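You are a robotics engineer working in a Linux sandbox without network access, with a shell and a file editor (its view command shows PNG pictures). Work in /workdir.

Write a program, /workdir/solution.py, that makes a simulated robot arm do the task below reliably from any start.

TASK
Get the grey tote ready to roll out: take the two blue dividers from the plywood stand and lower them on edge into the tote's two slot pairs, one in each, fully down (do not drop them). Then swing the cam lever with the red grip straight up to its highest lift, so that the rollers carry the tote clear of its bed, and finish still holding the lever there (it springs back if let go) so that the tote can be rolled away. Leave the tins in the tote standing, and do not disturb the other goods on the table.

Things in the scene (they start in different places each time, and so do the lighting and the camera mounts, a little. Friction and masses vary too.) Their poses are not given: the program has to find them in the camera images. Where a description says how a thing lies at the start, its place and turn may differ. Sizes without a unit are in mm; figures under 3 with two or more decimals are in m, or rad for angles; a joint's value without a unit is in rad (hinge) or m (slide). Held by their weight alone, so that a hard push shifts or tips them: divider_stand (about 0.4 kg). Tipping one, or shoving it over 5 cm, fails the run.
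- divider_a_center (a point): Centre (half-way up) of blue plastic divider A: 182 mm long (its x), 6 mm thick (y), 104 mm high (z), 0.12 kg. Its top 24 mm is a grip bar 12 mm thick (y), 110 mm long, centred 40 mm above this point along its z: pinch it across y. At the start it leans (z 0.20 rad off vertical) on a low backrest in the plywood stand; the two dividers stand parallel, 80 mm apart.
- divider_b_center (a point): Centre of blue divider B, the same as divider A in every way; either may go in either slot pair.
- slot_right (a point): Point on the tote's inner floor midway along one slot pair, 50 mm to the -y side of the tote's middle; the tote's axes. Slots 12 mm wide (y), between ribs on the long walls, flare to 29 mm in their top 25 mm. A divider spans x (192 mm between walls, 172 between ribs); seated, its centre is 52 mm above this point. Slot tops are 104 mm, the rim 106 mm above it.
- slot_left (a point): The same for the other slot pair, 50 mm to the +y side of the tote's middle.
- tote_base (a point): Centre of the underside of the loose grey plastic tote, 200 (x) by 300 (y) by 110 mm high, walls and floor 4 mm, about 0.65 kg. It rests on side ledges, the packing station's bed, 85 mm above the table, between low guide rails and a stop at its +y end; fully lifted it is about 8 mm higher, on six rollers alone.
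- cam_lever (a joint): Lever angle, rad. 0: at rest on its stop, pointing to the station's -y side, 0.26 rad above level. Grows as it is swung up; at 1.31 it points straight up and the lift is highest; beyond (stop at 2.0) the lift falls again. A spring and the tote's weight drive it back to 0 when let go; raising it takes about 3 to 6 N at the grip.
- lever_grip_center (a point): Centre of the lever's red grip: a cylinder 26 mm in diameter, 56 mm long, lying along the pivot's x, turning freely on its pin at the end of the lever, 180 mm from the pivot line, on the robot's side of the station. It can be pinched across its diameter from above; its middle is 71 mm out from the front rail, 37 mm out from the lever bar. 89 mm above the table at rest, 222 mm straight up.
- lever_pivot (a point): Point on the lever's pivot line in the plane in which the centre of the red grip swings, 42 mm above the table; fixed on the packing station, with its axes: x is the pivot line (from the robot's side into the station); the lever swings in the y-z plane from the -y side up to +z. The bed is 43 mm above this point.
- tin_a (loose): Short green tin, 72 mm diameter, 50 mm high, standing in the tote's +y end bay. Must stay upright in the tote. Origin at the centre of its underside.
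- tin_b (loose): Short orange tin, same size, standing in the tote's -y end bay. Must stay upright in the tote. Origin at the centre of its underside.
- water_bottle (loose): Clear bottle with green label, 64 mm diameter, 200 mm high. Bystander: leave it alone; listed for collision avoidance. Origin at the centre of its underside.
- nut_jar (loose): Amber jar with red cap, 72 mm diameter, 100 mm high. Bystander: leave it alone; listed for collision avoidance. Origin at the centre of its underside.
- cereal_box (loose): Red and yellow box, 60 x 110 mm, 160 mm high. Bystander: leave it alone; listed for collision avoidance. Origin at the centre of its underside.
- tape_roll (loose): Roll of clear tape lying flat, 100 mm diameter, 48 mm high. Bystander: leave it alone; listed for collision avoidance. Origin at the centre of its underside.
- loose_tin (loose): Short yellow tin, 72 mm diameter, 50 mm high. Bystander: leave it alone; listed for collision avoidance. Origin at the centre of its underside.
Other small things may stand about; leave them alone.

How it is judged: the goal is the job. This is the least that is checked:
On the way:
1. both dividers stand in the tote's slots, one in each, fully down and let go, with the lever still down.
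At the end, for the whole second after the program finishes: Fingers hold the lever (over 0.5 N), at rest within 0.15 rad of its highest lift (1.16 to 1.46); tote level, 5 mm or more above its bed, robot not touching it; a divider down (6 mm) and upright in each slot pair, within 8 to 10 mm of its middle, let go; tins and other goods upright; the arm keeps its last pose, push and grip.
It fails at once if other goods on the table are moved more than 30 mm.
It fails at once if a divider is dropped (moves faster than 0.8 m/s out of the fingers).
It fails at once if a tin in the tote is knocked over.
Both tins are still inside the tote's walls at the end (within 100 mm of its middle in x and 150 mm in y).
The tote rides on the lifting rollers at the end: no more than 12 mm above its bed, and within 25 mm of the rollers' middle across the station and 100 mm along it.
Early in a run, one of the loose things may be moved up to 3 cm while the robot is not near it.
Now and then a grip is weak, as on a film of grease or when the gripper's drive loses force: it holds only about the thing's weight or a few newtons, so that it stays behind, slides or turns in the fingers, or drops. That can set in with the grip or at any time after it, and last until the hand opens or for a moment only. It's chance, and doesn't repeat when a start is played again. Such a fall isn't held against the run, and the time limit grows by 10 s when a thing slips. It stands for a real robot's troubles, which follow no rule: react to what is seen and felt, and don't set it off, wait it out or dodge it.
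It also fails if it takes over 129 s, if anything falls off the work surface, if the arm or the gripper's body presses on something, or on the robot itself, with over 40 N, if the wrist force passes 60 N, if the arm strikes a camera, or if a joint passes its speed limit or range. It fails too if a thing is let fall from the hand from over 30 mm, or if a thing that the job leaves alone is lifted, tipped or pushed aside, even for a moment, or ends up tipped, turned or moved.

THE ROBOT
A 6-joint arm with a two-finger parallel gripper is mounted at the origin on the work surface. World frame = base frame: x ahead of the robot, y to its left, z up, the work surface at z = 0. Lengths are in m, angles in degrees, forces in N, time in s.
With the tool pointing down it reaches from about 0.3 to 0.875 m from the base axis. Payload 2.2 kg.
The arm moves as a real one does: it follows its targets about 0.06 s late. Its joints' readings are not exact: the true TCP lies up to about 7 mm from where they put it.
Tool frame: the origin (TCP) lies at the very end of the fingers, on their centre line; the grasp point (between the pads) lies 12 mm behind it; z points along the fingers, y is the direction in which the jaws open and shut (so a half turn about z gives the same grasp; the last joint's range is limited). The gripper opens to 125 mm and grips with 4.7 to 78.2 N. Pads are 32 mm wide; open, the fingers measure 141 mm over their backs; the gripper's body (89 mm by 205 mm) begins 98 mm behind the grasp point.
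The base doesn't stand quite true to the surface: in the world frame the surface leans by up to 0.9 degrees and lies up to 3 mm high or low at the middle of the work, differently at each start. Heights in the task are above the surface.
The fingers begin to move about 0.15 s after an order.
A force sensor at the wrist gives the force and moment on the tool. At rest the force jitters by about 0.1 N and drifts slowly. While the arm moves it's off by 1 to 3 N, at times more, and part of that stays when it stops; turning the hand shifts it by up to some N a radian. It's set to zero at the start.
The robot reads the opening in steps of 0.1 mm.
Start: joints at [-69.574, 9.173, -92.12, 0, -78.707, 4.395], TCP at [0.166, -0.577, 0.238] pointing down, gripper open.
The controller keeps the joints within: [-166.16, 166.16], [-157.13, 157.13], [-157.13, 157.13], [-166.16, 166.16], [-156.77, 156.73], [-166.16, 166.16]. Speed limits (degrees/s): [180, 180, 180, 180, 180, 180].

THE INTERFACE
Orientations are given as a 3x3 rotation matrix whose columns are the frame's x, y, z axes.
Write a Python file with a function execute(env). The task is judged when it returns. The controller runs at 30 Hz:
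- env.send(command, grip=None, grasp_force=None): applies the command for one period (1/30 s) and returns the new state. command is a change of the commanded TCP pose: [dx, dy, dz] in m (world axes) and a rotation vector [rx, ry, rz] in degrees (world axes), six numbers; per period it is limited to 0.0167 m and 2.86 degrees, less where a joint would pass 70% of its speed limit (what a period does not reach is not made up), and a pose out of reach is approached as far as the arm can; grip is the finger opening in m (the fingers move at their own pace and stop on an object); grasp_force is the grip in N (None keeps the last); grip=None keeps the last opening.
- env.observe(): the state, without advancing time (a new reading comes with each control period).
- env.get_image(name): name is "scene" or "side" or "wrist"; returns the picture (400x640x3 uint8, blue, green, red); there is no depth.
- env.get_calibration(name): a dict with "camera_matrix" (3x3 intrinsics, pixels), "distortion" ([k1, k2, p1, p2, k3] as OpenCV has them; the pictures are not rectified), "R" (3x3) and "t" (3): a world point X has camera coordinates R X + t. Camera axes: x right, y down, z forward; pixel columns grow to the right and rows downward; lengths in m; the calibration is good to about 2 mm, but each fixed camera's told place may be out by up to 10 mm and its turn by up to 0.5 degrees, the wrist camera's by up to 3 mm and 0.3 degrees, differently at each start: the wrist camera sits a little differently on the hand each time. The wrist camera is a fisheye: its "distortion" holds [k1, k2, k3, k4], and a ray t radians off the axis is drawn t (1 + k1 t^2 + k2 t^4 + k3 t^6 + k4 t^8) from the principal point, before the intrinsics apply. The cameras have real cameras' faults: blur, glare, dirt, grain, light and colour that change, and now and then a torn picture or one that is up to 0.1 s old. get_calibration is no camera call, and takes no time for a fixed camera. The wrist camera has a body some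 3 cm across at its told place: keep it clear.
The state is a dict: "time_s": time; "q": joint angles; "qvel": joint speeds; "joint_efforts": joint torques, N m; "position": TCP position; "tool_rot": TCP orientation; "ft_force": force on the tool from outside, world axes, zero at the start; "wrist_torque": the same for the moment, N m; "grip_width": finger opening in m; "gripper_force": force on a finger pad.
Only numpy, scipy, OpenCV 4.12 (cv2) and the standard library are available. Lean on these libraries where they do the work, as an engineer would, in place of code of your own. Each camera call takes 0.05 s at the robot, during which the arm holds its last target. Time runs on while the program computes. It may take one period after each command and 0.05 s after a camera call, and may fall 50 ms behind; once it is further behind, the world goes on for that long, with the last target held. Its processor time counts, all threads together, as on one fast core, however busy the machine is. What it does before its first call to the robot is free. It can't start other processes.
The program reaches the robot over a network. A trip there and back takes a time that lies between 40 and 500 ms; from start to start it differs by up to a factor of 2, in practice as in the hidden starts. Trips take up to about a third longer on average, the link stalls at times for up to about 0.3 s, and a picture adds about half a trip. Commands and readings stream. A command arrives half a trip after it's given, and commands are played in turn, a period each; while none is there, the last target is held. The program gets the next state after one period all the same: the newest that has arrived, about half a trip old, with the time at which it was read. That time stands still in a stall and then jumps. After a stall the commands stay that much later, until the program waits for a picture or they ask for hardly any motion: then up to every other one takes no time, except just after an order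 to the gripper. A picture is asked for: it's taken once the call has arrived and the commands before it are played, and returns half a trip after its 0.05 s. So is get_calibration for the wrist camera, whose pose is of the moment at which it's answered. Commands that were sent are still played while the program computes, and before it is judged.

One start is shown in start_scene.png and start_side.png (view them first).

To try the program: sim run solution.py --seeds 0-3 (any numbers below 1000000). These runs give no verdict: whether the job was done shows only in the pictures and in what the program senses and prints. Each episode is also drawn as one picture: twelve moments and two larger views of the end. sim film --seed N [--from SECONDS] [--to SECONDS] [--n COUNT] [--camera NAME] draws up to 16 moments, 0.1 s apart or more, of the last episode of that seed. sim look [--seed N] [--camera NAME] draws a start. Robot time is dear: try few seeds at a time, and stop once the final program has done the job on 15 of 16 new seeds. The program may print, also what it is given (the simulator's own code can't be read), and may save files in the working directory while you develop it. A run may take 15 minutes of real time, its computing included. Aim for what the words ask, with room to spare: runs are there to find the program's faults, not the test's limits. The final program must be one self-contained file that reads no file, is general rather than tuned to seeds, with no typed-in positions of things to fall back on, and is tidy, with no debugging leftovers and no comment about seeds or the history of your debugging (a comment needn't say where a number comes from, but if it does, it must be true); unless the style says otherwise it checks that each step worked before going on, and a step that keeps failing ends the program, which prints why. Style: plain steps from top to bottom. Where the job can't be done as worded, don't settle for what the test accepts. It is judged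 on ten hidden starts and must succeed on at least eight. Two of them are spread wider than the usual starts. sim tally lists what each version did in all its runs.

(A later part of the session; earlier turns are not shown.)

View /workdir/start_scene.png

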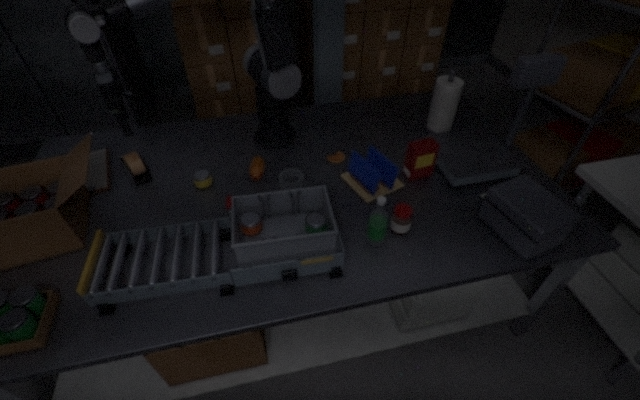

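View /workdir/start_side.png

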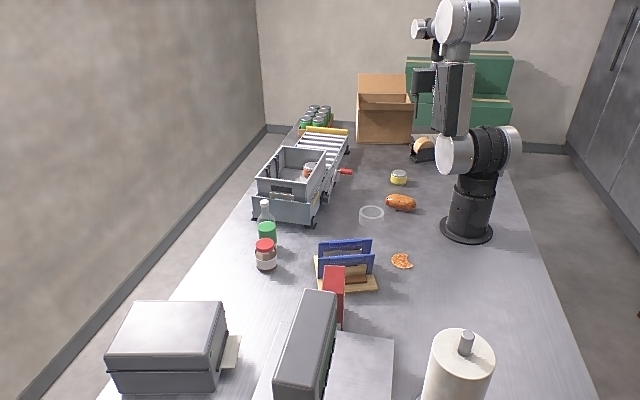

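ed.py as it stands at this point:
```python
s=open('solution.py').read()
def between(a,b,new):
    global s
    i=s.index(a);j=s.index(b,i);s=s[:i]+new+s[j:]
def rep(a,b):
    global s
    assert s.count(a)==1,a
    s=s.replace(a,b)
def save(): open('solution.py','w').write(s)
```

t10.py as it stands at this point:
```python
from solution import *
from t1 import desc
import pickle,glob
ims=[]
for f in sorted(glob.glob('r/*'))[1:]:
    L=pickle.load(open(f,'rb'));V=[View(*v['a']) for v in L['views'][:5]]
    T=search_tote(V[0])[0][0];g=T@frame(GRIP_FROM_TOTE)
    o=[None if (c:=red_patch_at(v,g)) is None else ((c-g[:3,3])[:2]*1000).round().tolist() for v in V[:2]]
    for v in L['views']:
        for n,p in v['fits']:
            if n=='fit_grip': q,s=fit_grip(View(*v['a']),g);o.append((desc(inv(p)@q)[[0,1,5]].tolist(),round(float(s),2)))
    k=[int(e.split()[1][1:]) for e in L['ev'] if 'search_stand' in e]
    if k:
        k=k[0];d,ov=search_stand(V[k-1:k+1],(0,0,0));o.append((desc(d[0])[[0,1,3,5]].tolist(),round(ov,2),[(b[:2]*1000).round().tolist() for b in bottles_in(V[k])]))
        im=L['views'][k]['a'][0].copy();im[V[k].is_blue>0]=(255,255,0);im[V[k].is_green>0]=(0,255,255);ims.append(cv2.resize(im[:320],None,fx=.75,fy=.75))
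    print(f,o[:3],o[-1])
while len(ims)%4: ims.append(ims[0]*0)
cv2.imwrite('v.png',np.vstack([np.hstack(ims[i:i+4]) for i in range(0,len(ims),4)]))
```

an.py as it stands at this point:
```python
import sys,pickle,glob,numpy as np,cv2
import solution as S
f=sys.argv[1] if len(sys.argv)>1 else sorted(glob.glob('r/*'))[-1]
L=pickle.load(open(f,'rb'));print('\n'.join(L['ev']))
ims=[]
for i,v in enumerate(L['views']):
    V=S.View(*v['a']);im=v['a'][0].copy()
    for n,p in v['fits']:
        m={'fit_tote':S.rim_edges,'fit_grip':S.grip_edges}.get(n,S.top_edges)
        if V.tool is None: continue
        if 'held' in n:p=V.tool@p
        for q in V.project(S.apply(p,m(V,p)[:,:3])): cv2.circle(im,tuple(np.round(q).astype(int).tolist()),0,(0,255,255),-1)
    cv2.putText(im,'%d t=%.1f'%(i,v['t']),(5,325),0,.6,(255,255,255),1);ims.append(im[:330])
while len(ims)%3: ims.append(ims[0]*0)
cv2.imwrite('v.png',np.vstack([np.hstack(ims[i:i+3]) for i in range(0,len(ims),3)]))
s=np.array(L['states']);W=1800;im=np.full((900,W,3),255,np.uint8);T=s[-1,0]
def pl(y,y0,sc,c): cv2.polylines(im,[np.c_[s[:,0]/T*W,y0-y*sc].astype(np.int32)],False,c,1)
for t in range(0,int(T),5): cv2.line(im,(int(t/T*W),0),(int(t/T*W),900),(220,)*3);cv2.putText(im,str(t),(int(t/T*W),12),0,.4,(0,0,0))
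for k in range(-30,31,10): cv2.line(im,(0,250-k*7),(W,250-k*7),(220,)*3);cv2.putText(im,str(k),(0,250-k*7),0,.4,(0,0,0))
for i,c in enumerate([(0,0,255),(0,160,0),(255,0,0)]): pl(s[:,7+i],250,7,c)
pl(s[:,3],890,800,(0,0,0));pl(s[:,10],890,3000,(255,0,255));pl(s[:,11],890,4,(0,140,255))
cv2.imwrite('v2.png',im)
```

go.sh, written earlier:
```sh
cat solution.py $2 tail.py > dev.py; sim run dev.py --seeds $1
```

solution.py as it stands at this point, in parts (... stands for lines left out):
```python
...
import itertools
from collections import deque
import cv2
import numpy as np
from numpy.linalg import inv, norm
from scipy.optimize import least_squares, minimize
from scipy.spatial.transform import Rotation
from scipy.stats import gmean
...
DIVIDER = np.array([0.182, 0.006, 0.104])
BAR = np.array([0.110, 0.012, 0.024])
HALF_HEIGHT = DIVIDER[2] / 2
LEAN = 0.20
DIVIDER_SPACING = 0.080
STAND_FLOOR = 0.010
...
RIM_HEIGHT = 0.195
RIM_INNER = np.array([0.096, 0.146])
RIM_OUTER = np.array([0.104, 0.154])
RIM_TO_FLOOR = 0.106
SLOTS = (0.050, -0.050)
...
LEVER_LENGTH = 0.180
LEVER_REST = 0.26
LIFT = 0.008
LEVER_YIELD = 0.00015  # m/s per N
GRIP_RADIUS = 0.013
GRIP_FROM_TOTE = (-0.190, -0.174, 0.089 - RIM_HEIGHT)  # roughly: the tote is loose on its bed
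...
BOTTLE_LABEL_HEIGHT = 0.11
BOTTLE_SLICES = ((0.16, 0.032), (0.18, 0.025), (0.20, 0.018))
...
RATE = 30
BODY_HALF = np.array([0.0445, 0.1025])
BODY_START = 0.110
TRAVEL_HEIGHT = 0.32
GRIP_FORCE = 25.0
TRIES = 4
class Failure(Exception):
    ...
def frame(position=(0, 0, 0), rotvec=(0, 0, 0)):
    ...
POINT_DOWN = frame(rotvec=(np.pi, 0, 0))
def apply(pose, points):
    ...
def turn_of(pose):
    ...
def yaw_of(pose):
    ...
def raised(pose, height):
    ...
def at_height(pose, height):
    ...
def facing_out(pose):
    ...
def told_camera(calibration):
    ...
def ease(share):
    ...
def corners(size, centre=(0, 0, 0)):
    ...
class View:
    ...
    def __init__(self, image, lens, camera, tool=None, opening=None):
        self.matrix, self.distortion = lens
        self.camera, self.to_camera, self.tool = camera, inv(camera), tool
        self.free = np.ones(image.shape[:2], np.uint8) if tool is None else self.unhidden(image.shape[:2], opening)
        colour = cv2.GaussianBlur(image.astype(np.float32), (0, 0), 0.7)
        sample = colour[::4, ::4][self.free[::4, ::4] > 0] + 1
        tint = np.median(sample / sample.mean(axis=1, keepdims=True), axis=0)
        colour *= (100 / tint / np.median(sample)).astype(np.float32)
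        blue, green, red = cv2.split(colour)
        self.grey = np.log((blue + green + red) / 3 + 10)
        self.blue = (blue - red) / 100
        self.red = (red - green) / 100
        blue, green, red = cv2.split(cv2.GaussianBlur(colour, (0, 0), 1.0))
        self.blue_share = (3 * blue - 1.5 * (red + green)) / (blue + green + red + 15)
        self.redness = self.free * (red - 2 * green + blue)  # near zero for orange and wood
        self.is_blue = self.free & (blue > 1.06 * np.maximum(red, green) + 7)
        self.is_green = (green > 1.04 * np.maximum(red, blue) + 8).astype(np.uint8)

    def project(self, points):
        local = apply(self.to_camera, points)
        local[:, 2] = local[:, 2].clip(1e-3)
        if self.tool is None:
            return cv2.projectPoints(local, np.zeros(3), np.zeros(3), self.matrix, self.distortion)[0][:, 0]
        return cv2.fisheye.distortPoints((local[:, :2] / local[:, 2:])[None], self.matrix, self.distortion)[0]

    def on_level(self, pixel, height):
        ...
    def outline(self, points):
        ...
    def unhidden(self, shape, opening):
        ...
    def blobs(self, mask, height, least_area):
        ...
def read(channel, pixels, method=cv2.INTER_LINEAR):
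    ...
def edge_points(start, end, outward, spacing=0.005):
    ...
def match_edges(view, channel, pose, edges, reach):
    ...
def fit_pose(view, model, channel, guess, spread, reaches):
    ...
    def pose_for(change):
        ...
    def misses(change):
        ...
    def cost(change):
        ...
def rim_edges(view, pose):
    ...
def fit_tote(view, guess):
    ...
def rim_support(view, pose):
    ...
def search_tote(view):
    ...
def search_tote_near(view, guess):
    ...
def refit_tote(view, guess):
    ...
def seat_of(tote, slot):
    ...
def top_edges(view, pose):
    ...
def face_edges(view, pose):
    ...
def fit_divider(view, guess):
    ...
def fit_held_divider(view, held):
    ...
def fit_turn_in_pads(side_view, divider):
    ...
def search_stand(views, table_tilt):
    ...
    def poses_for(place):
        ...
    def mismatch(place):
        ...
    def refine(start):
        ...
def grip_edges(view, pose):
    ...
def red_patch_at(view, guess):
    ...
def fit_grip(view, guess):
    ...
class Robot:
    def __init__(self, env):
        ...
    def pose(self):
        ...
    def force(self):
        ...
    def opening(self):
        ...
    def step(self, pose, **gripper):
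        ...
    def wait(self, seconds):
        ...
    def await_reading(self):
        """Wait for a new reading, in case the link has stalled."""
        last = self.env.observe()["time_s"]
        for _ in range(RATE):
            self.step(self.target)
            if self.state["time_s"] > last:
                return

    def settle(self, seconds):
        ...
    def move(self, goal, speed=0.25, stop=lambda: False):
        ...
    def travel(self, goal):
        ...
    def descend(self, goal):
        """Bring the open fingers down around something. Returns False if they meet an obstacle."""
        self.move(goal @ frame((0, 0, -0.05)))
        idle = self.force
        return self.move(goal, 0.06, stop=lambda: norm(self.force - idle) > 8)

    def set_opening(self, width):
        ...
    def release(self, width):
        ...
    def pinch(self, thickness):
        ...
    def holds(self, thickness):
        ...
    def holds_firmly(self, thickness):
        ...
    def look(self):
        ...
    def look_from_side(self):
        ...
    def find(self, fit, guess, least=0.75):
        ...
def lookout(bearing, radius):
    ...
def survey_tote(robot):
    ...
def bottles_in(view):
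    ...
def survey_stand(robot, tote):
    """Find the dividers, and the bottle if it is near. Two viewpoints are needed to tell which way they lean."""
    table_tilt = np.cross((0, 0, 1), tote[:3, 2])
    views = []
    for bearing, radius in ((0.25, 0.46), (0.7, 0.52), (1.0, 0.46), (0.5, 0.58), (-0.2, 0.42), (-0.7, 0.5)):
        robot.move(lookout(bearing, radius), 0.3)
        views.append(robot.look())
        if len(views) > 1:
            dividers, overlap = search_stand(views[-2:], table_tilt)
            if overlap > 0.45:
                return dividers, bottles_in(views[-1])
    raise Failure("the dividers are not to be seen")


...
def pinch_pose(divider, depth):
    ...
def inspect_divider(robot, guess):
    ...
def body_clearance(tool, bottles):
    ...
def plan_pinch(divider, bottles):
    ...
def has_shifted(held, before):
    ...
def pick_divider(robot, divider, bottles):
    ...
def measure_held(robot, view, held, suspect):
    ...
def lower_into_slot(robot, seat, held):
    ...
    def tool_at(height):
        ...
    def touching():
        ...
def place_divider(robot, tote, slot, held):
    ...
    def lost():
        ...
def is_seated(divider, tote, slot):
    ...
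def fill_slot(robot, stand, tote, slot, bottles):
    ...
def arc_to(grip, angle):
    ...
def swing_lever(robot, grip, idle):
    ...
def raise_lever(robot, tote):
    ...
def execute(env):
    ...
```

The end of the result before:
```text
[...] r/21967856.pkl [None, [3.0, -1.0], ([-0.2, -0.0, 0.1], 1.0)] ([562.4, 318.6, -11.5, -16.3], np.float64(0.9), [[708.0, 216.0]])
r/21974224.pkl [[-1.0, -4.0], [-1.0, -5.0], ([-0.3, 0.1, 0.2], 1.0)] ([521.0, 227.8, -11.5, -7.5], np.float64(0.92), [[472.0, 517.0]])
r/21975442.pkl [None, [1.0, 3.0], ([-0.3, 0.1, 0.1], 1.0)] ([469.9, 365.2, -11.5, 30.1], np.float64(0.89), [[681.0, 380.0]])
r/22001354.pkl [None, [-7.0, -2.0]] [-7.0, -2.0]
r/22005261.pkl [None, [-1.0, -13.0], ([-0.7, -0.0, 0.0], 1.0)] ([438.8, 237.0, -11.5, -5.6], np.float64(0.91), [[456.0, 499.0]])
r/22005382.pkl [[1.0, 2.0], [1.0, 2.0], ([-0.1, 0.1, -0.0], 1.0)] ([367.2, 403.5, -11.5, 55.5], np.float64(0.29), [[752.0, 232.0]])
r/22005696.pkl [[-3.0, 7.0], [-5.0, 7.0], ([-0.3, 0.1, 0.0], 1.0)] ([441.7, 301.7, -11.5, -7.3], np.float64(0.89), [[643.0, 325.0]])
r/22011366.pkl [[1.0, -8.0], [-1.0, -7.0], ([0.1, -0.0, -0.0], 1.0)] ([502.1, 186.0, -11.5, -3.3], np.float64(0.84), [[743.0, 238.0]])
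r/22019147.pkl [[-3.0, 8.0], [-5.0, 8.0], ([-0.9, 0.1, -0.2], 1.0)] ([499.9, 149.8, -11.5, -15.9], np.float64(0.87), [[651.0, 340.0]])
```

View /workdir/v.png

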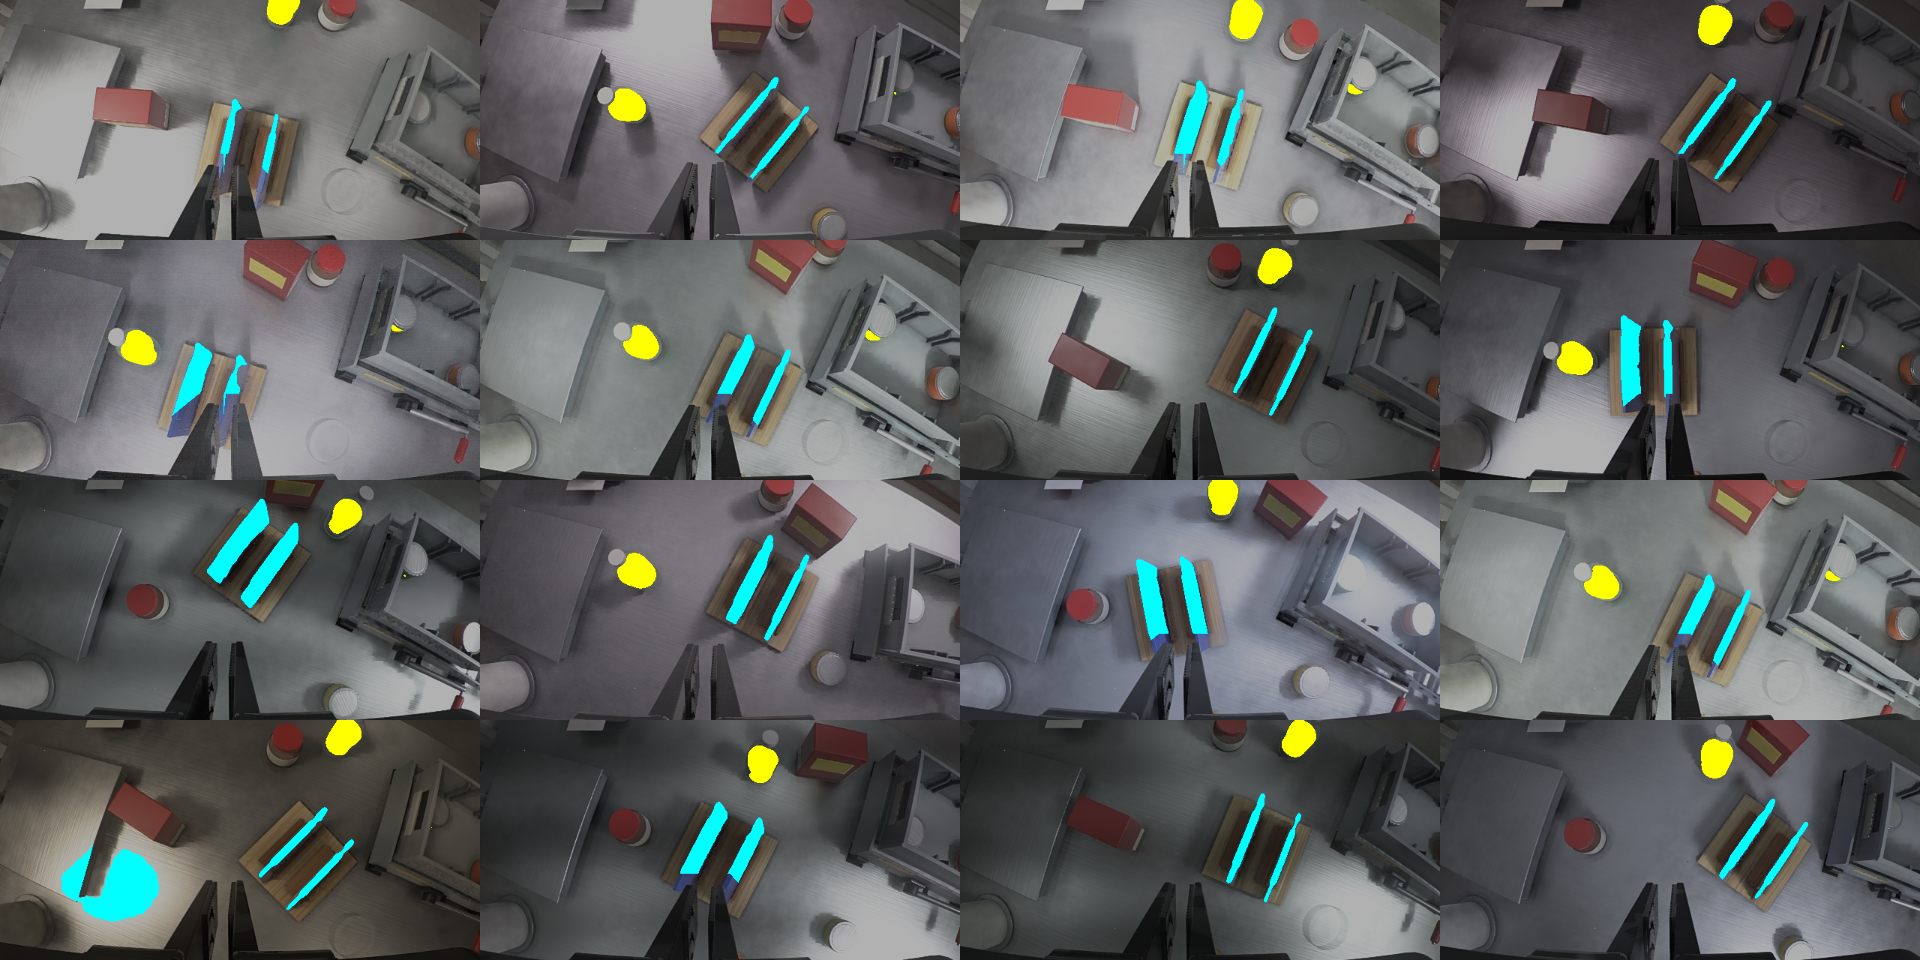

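```bash
cd /workdir; python3 - <<'E'
from ed import *
between("        colour = cv2.GaussianBlur(image","    def project",'''        raw = cv2.GaussianBlur(image.astype(np.float32), (0, 0), 0.7)
        sample = raw[::4, ::4][self.free[::4, ::4] > 0] + 1
        raw *= 100 / np.median(sample)
        balanced = raw / np.median(sample / sample.mean(axis=1, keepdims=True), axis=0)

        # Channels in which edges are sought.
        blue, green, red = cv2.split(balanced)
        self.grey = np.log((blue + green + red) / 3 + 10)
        self.blue = (blue - red) / 100
        self.red = (red - green) / 100
        self.blue_share = (3 * blue - 1.5 * (red + green)) / (blue + green + red + 15)

        # Colour patches must show with and without white balance: the light has a tint, but clipped glare has none.
        blue, green, red = np.moveaxis([cv2.GaussianBlur(each, (0, 0), 1.0) for each in (raw, balanced)], -1, 0)
        self.redness = self.free * np.min(red - 2 * green + blue, axis=0)  # near zero for orange and wood
        self.is_blue = self.free & np.all(blue > 1.06 * np.maximum(red, green) + 7, axis=0)
        self.is_green = np.all(green > 1.04 * np.maximum(red, blue) + 8, axis=0).astype(np.uint8)

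''')
rep("(0.7, 0.52)","(0.7, 0.49)")
rep('''        self.blue_share = (3''','''        self.blue_share = (3''')
save()
E
python3 t10.py | cut -c1-200; python3 - <<'E'
import pickle,glob,numpy as np,time,solution as S
o=[]
for f in sorted(glob.glob('r/*'))[1:]:
  L=pickle.load(open(f,'rb'))
  for i,v in enumerate(L['views']):
   if len(v['a'])>3: continue
   t=time.time();V=S.View(*v['a']);dt=time.time()-t;p=L['views'][i-1]['a'][3]@S.frame((0,0,.028))@S.POINT_DOWN
   for a in (0,.25):
     t,q=S.fit_turn_in_pads(V,p@S.frame(rotvec=(0,a,0)));o.append((np.degrees(t+a),q))
print(np.array(o).T.round(2),dt)
E
```

```text
r/21931436.pkl [None, [-3.0, -9.0], ([-1.2, 0.0, -0.4], 1.0)] ([419.2, 275.8, -11.5, 5.4], np.float64(0.81), [[708.0, 346.0]])
r/21943422.pkl [[3.0, -1.0], [5.0, -1.0], ([-0.6, 0.0, -0.0], 1.0)] ([466.7, 228.3, -11.5, -20.1], np.float64(0.78), [[440.0, 526.0]])
r/21943510.pkl [None, [1.0, -4.0], ([-1.4, 0.1, -0.0], 1.0)] ([454.4, 284.0, -11.5, 2.5], np.float64(0.9), [[695.0, 336.0]])
r/21943547.pkl [[5.0, -0.0], [6.0, -2.0], ([-0.1, 0.0, 0.0], 1.0)] ([469.0, 224.1, -11.5, -16.2], np.float64(0.83), [[674.0, 354.0]])
r/21943935.pkl [[-2.0, -5.0], [-1.0, -8.0], ([-1.3, 0.1, 0.1], 1.0)] ([384.8, 346.6, -11.5, 1.2], np.float64(0.88), [[435.0, 541.0]])
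r/21965485.pkl [None, None, ([439.5, 236.8, -11.5, -5.1], np.float64(0.91), [[457.0, 499.0]])] ([439.5, 236.8, -11.5, -5.1], np.float64(0.91), [[457.0, 499.0]])
r/21966889.pkl [[3.0, -12.0], [6.0, -14.0], ([-0.9, 0.0, -0.0], 1.0)] ([512.5, 173.9, -11.5, -7.5], np.float64(0.85), [[702.0, 277.0]])
r/21967259.pkl [[3.0, 7.0], [1.0, 7.0], ([-0.6, 0.0, -0.0], 1.0)] ([455.9, 366.6, -11.5, 19.4], np.float64(0.82), [[411.0, 540.0]])
r/21967856.pkl [None, [3.0, -1.0], ([-0.2, -0.0, 0.1], 1.0)] ([562.4, 318.6, -11.5, -16.3], np.float64(0.9), [[708.0, 216.0]])
r/21974224.pkl [[-1.0, -4.0], [-1.0, -5.0], ([-0.3, 0.1, 0.2], 1.0)] ([521.0, 227.8, -11.5, -7.5], np.float64(0.92), [[472.0, 517.0]])
r/21975442.pkl [None, [1.0, 3.0], ([-0.3, 0.1, 0.1], 1.0)] ([469.9, 365.2, -11.5, 30.1], np.float64(0.89), [[691.0, 384.0]])
r/22001354.pkl [None, [-9.0, -1.0]] [-9.0, -1.0]
r/22005261.pkl [None, [-1.0, -13.0], ([-0.7, -0.0, 0.0], 1.0)] ([438.7, 237.0, -11.5, -5.4], np.float64(0.91), [[456.0, 499.0]])
r/22005382.pkl [[0.0, 1.0], [0.0, 2.0], ([-0.1, 0.1, -0.0], 1.0)] ([465.0, 181.2, -11.5, -25.4], np.float64(0.49), [[752.0, 228.0]])
r/22005696.pkl [[-3.0, 7.0], [-5.0, 7.0], ([-0.3, 0.1, 0.0], 1.0)] ([441.7, 301.7, -11.5, -7.3], np.float64(0.89), [[640.0, 331.0]])
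r/22011366.pkl [[-0.0, -7.0], [-1.0, -7.0], ([0.1, -0.0, -0.1], 1.0)] ([502.2, 185.9, -11.5, -3.3], np.float64(0.84), [[743.0, 238.0]])
r/22019147.pkl [[-3.0, 8.0], [-5.0, 8.0], ([-0.9, 0.1, -0.2], 1.0)] ([499.9, 149.8, -11.5, -15.9], np.float64(0.87), [[648.0, 343.0]])
[[ 0.72  0.69  0.02 -0.05  0.77  0.81  0.03  0.1   0.95  0.99  0.3   0.4
  -0.78 -0.78 -0.61 -0.56 -0.69 -0.63 -1.4  -1.41 -0.13 -0.11 -0.    0.2 ]
 [ 0.98  0.96  0.98  0.99  1.    1.    0.94  0.95  0.83  0.83  0.68  0.68
   0.94  0.94  1.    1.    1.    1.    1.    1.    0.89  0.89  1.    1.  ]] 0.01776266098022461
```

```bash
cd /workdir; python3 - <<'E'
from ed import *
between("        blue, green, red = np.moveaxis","    def project",'''        blue, green, red = cv2.split(cv2.GaussianBlur(raw, (0, 0), 1.0))
        bluish, greenish, reddish = blue > red + 3, green > np.maximum(red, blue) + 2, red > green + 3
        blue, green, red = cv2.split(cv2.GaussianBlur(balanced, (0, 0), 1.0))
        self.redness = self.free * reddish * (red - 2 * green + blue)  # near zero for orange and wood
        self.is_blue = self.free & bluish & (blue > 1.06 * np.maximum(red, green) + 7)
        self.is_green = (greenish & (green > 1.04 * np.maximum(red, blue) + 8)).astype(np.uint8)

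''')
save()
E
python3 t10.py | cut -c1-200
cat > inj.py <<'E'

# ---- fault injection (development only)
_n={'lower':0,'swing':0}
_lower=lower_into_slot
def lower_into_slot(robot,seat,held):
    _n['lower']+=1
    if _n['lower']==1: seat=seat@frame((0.009,0,0))      # catch on the far rim
    if _n['lower']==3: seat=seat@frame((-0.009,0,0))     # catch on the near rim
    return _lower(robot,seat,held)
_swing=swing_lever
def swing_lever(robot,grip,idle):
    _n['swing']+=1
    if _n['swing']==1:
        st=robot.step;c=[0]
        def s2(p,**k):
            c[0]+=1
            if c[0]==45: k={'grip':0.06}
            if c[0]==60: k={'grip':0.0}
            st(p,**k)
        robot.step=s2
        r=_swing(robot,grip,idle); del robot.step
        robot.wait(.5);robot.set_opening(0.0);robot.wait(.6); return r
    return _swing(robot,grip,idle)
E
sh go.sh 18 inj.py | tee o.txt; python3 an.py | awk '$2!="v0" && $2!="v1"'
```

View /workdir/v2.png

```text
r/21931436.pkl [None, [-3.0, -9.0], ([-1.2, 0.0, -0.4], 1.0)] ([421.3, 277.0, -11.5, 7.1], np.float64(0.82), [[708.0, 346.0]])
r/21943422.pkl [[3.0, -1.0], [5.0, -1.0], ([-0.6, 0.0, -0.0], 1.0)] ([466.7, 228.3, -11.5, -20.1], np.float64(0.78), [[441.0, 525.0]])
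r/21943510.pkl [None, [1.0, -4.0], ([-1.4, 0.1, -0.0], 1.0)] ([454.4, 284.0, -11.5, 2.5], np.float64(0.9), [[695.0, 335.0]])
r/21943547.pkl [[5.0, -0.0], [6.0, -2.0], ([-0.1, 0.0, 0.0], 1.0)] ([468.9, 224.1, -11.5, -16.0], np.float64(0.83), [[674.0, 354.0]])
r/21943935.pkl [[-2.0, -5.0], [-1.0, -8.0], ([-1.3, 0.1, 0.1], 1.0)] ([384.8, 346.6, -11.5, 1.2], np.float64(0.88), [[432.0, 538.0]])
r/21965485.pkl [None, None, ([439.5, 236.8, -11.5, -5.0], np.float64(0.91), [[457.0, 499.0]])] ([439.5, 236.8, -11.5, -5.0], np.float64(0.91), [[457.0, 499.0]])
r/21966889.pkl [[4.0, -13.0], [6.0, -14.0], ([-0.9, 0.0, -0.0], 1.0)] ([514.4, 173.3, -11.5, -6.8], np.float64(0.85), [[702.0, 277.0]])
r/21967259.pkl [[3.0, 7.0], [1.0, 7.0], ([-0.6, 0.0, -0.0], 1.0)] ([455.9, 366.6, -11.5, 19.4], np.float64(0.82), [[411.0, 539.0]])
r/21967856.pkl [None, [3.0, -1.0], ([-0.2, -0.0, 0.1], 1.0)] ([562.4, 318.6, -11.5, -16.3], np.float64(0.9), [[708.0, 216.0]])
r/21974224.pkl [[-1.0, -4.0], [-1.0, -5.0], ([-0.3, 0.1, 0.2], 1.0)] ([521.0, 227.8, -11.5, -7.5], np.float64(0.92), [[472.0, 517.0]])
r/21975442.pkl [None, [1.0, 3.0], ([-0.3, 0.1, 0.1], 1.0)] ([469.9, 365.2, -11.5, 30.1], np.float64(0.89), [[681.0, 380.0]])
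r/22001354.pkl [None, [-7.0, -2.0]] [-7.0, -2.0]
r/22005261.pkl [None, [-1.0, -13.0], ([-0.7, -0.0, 0.0], 1.0)] ([438.8, 237.0, -11.5, -5.6], np.float64(0.91), [[456.0, 499.0]])
r/22005382.pkl [[1.0, 2.0], [1.0, 2.0], ([-0.1, 0.1, -0.0], 1.0)] ([467.5, 180.5, -11.5, -25.8], np.float64(0.72), [[752.0, 232.0]])
r/22005696.pkl [[-3.0, 7.0], [-5.0, 7.0], ([-0.3, 0.1, 0.0], 1.0)] ([441.7, 301.7, -11.5, -7.3], np.float64(0.89), [[643.0, 325.0]])
r/22011366.pkl [[1.0, -8.0], [-1.0, -7.0], ([0.1, -0.0, -0.0], 1.0)] ([502.1, 186.0, -11.5, -3.3], np.float64(0.84), [[743.0, 238.0]])
r/22019147.pkl [[-3.0, 8.0], [-5.0, 8.0], ([-0.9, 0.1, -0.2], 1.0)] ([499.9, 149.8, -11.5, -15.9], np.float64(0.87), [[651.0, 340.0]])
seed 18: stopped at 21.97 s: the program stopped with an error, or used up its computing time (21.97 s, 1.57 s of it while the program computed)
  peaks (forces smoothed over 0.04 s; joint_speed as a share of its limit): {'wrist_N': 7.32, 'joint_speed': 0.29}
  printed:
    Traceback (most recent call last):
      File "/workdir/dev.py", line 879, in execute
        try: _execute(env)
             ~~~~~~~~^^^^^
      File "/workdir/dev.py", line 815, in execute
        tote = fill_slot(robot, divider, tote, slot, bottles)
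      File "/workdir/dev.py", line 748, in fill_slot
        tote = place_divider(robot, tote, slot, held)
      File "/workdir/dev.py", line 724, in place_divider
        if lower_into_slot(robot, seat_of(tote, slot), held):
           ~~~~~~~~~~~~~~~^^^^^^^^^^^^^^^^^^^^^^^^^^^^^^^^^^
      File "/workdir/dev.py", line 862, in g
        r=f(*a,**k); t=_E[0].observe()['time_s']
      File "/workdir/dev.py", line 829, in lower_into_slot
        _n['lower']+=1
        ~~^^^^^^^^^
    TypeError: string indices must be integers, not 'str'
    r/22037669.pkl
seed 18 drawn, picture: /workdir/pics/film_25_18.png
1 run
 10.7 v3 search_stand: 493.8 376.0 60.9 -11.4 -0.2 17.9 | 469.2 452.1 61.0 -11.4 -0.2 17.9 | 0.912
 13.3 v4 fit_divider: 497.9 374.0 62.3 -11.4 -0.2 18.0 | 0.935
 13.3 v4 body_clearance: 0.098
 13.3 v4 plan_pinch: 496.3 378.5 85.8 168.6 -0.2 18.0 | 0.040 | 0.0 0.0 24.0 -180.0 0.0 0.0
 17.9 v5 fit_held_divider: -0.4 1.0 23.5 -180.0 -0.0 -0.0 | 0.895
 17.9 v5 pick_divider: -0.4 0.0 23.5 -180.0 -0.0 -0.0
 21.7 v6 fit_tote: 646.4 -7.6 195.4 0.1 -0.3 -6.2 | 0.873
 21.8 v6 fit_held_divider: -0.3 -0.1 24.9 180.0 -0.0 -0.0 | 0.973
```

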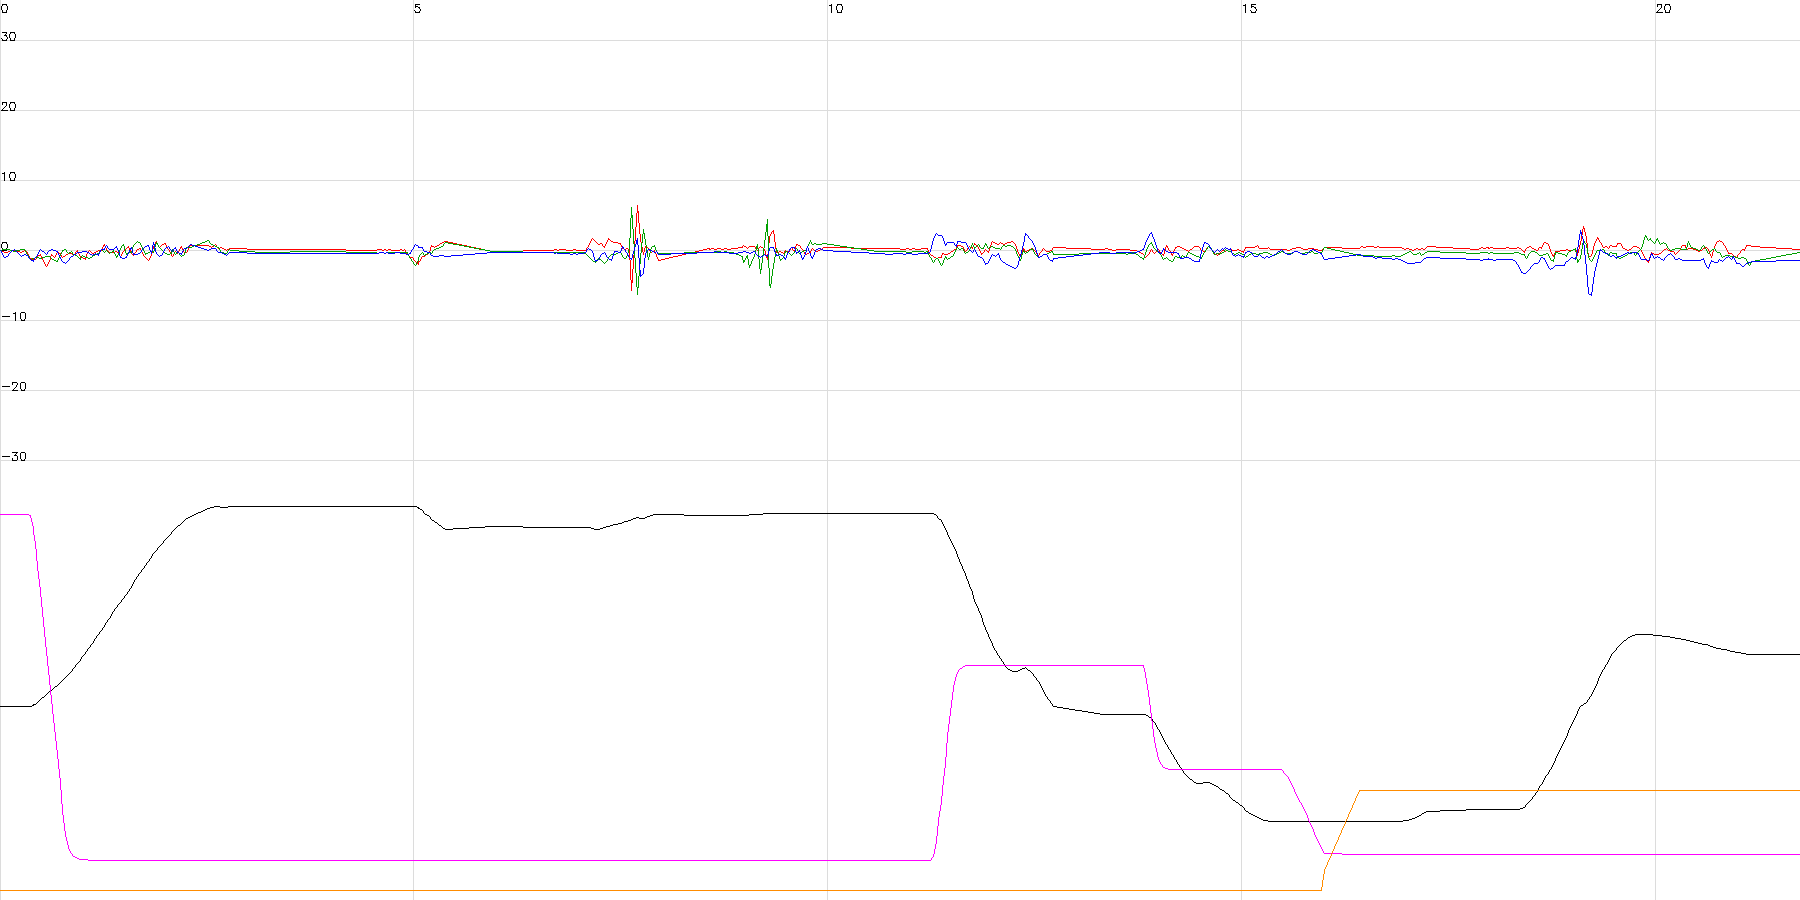

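```bash
cd /workdir; python3 - <<'E'
from ed import *
rep('''            if self.state["time_s"] > last:
                return
''','''            if self.state["time_s"] > last:
                break
        self.forces = deque([self.state["ft_force"]], maxlen=5)
''')
rep('"""Wait for a new reading, in case the link has stalled."""','"""Wait for a new reading, in case the link has stalled, and forget the older forces."""')
rep('''        self.move(goal @ frame((0, 0, -0.05)))
        idle = self.force
''','''        idle = self.force
        self.move(goal @ frame((0, 0, -0.05)))
''')
save()
E
sed -i "s/_n\[/_cnt[/g; s/^_n=/_cnt=/" inj.py; sh go.sh 18 inj.py | tee o.txt; python3 an.py | awk '$2!="v0" && $2!="v1"'
```

View /workdir/v2.png

```text
seed 18: ran (87.99 s, 2.02 s of it while the program computed)
  peaks (forces smoothed over 0.04 s; joint_speed as a share of its limit): {'wrist_N': 17.48, 'joint_speed': 0.29}
  printed:
    The divider caught on its way down; raising it to measure again.
    The divider caught on its way down; raising it to measure again.
    The hold on the lever failed; gripping it anew.
    Done: both dividers are seated, the lever is held up and the tote rose 6.5 mm.
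    r/22050803.pkl
seed 18 drawn, picture: /workdir/pics/film_26_18.png
1 run
 10.8 v3 search_stand: 494.0 376.9 60.9 -11.4 -0.2 18.3 | 468.9 452.9 61.0 -11.4 -0.2 18.3 | 0.910
 13.5 v4 fit_divider: 497.9 374.0 62.0 -11.4 -0.3 17.9 | 0.984
 13.5 v4 body_clearance: 0.097
 13.5 v4 plan_pinch: 496.4 378.5 85.6 168.6 -0.3 17.9 | 0.040 | -0.0 0.0 24.0 180.0 0.0 0.0
 18.0 v5 fit_held_divider: -0.3 0.9 23.9 -180.0 -0.0 -0.0 | 0.953
 18.0 v5 pick_divider: -0.3 0.0 23.9 -180.0 -0.0 -0.0
 21.9 v6 fit_tote: 646.4 -7.7 195.3 0.1 -0.3 -6.2 | 0.863
 21.9 v6 fit_held_divider: -0.3 -0.1 25.0 180.0 -0.0 -0.0 | 0.992
 23.6 v6 lower_into_slot: False
 24.9 v7 fit_tote: 645.9 -7.8 194.2 0.1 -0.2 -6.2 | 0.855
 25.0 v7 fit_held_divider: -1.6 0.2 18.3 180.0 0.0 -0.1 | 1.000
 25.6 v8 fit_turn_in_pads: -0.092 | 1.000
 25.6 v8 fit_held_divider: 3.4 0.0 24.8 -180.0 5.3 0.0 | 1.000
 28.4 v9 fit_held_divider: 3.4 0.1 24.2 -180.0 5.3 0.0 | 1.000
 32.8 v9 lower_into_slot: True
 35.6 v10 fit_divider: 651.1 41.9 140.2 0.1 -0.2 -6.4 | 1.000
 35.6 v10 fit_tote: 645.9 -8.1 194.6 0.2 -0.3 -6.2 | 0.940
 35.6 v10 is_seated: True
 39.1 v11 fit_divider: 471.7 450.6 62.8 -11.4 -0.3 17.9 | 0.992
 39.1 v11 body_clearance: 0.112
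 39.1 v11 plan_pinch: 470.1 455.1 86.4 168.6 -0.3 17.9 | 0.040 | 0.0 -0.0 24.0 180.0 0.0 0.0
 43.7 v12 fit_held_divider: -0.3 0.2 23.8 180.0 0.0 -0.2 | 0.923
 43.7 v12 pick_divider: -0.3 0.0 23.8 180.0 0.0 -0.2
 48.3 v13 fit_tote: 645.6 -7.5 194.9 0.2 -0.2 -6.2 | 0.889
 48.4 v13 fit_held_divider: -0.1 -0.2 25.0 180.0 0.0 -0.2 | 0.981
 49.8 v13 lower_into_slot: False
 51.2 v14 fit_tote: 645.0 -7.8 194.4 0.3 -0.2 -6.1 | 0.883
 51.2 v14 fit_held_divider: 0.2 -0.3 30.2 180.0 0.0 0.2 | 0.973
 52.0 v15 fit_turn_in_pads: 0.063 | 1.000
 52.0 v15 fit_held_divider: -2.8 -0.2 25.3 180.0 -3.6 0.1 | 0.973
 54.7 v16 fit_held_divider: -2.7 -0.2 25.4 180.0 -3.6 0.1 | 0.973
 58.6 v16 lower_into_slot: True
 61.4 v17 fit_divider: 639.1 -56.9 139.5 0.3 -0.2 -6.3 | 0.984
 61.4 v17 fit_tote: 644.9 -8.2 193.7 0.6 -0.2 -6.2 | 0.958
 61.5 v17 is_seated: True
 64.0 v18 fit_tote: 646.3 -6.6 194.9 0.3 -0.1 -6.2 | 0.905
 67.3 v19 fit_grip: 433.0 -160.2 86.6 0.3 -0.2 -6.5 | 1.000
 73.8 v19 swing_lever: False
 74.7 v20 fit_tote: 645.3 -8.9 193.7 0.4 -0.2 -6.2 | 0.902
 77.1 v21 fit_grip: 432.9 -159.6 86.7 0.3 -0.2 -6.4 | 1.000
 85.4 v21 swing_lever: True
 86.3 v22 fit_tote: 645.9 -7.2 201.5 0.4 -0.1 -6.2 | 0.887
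```

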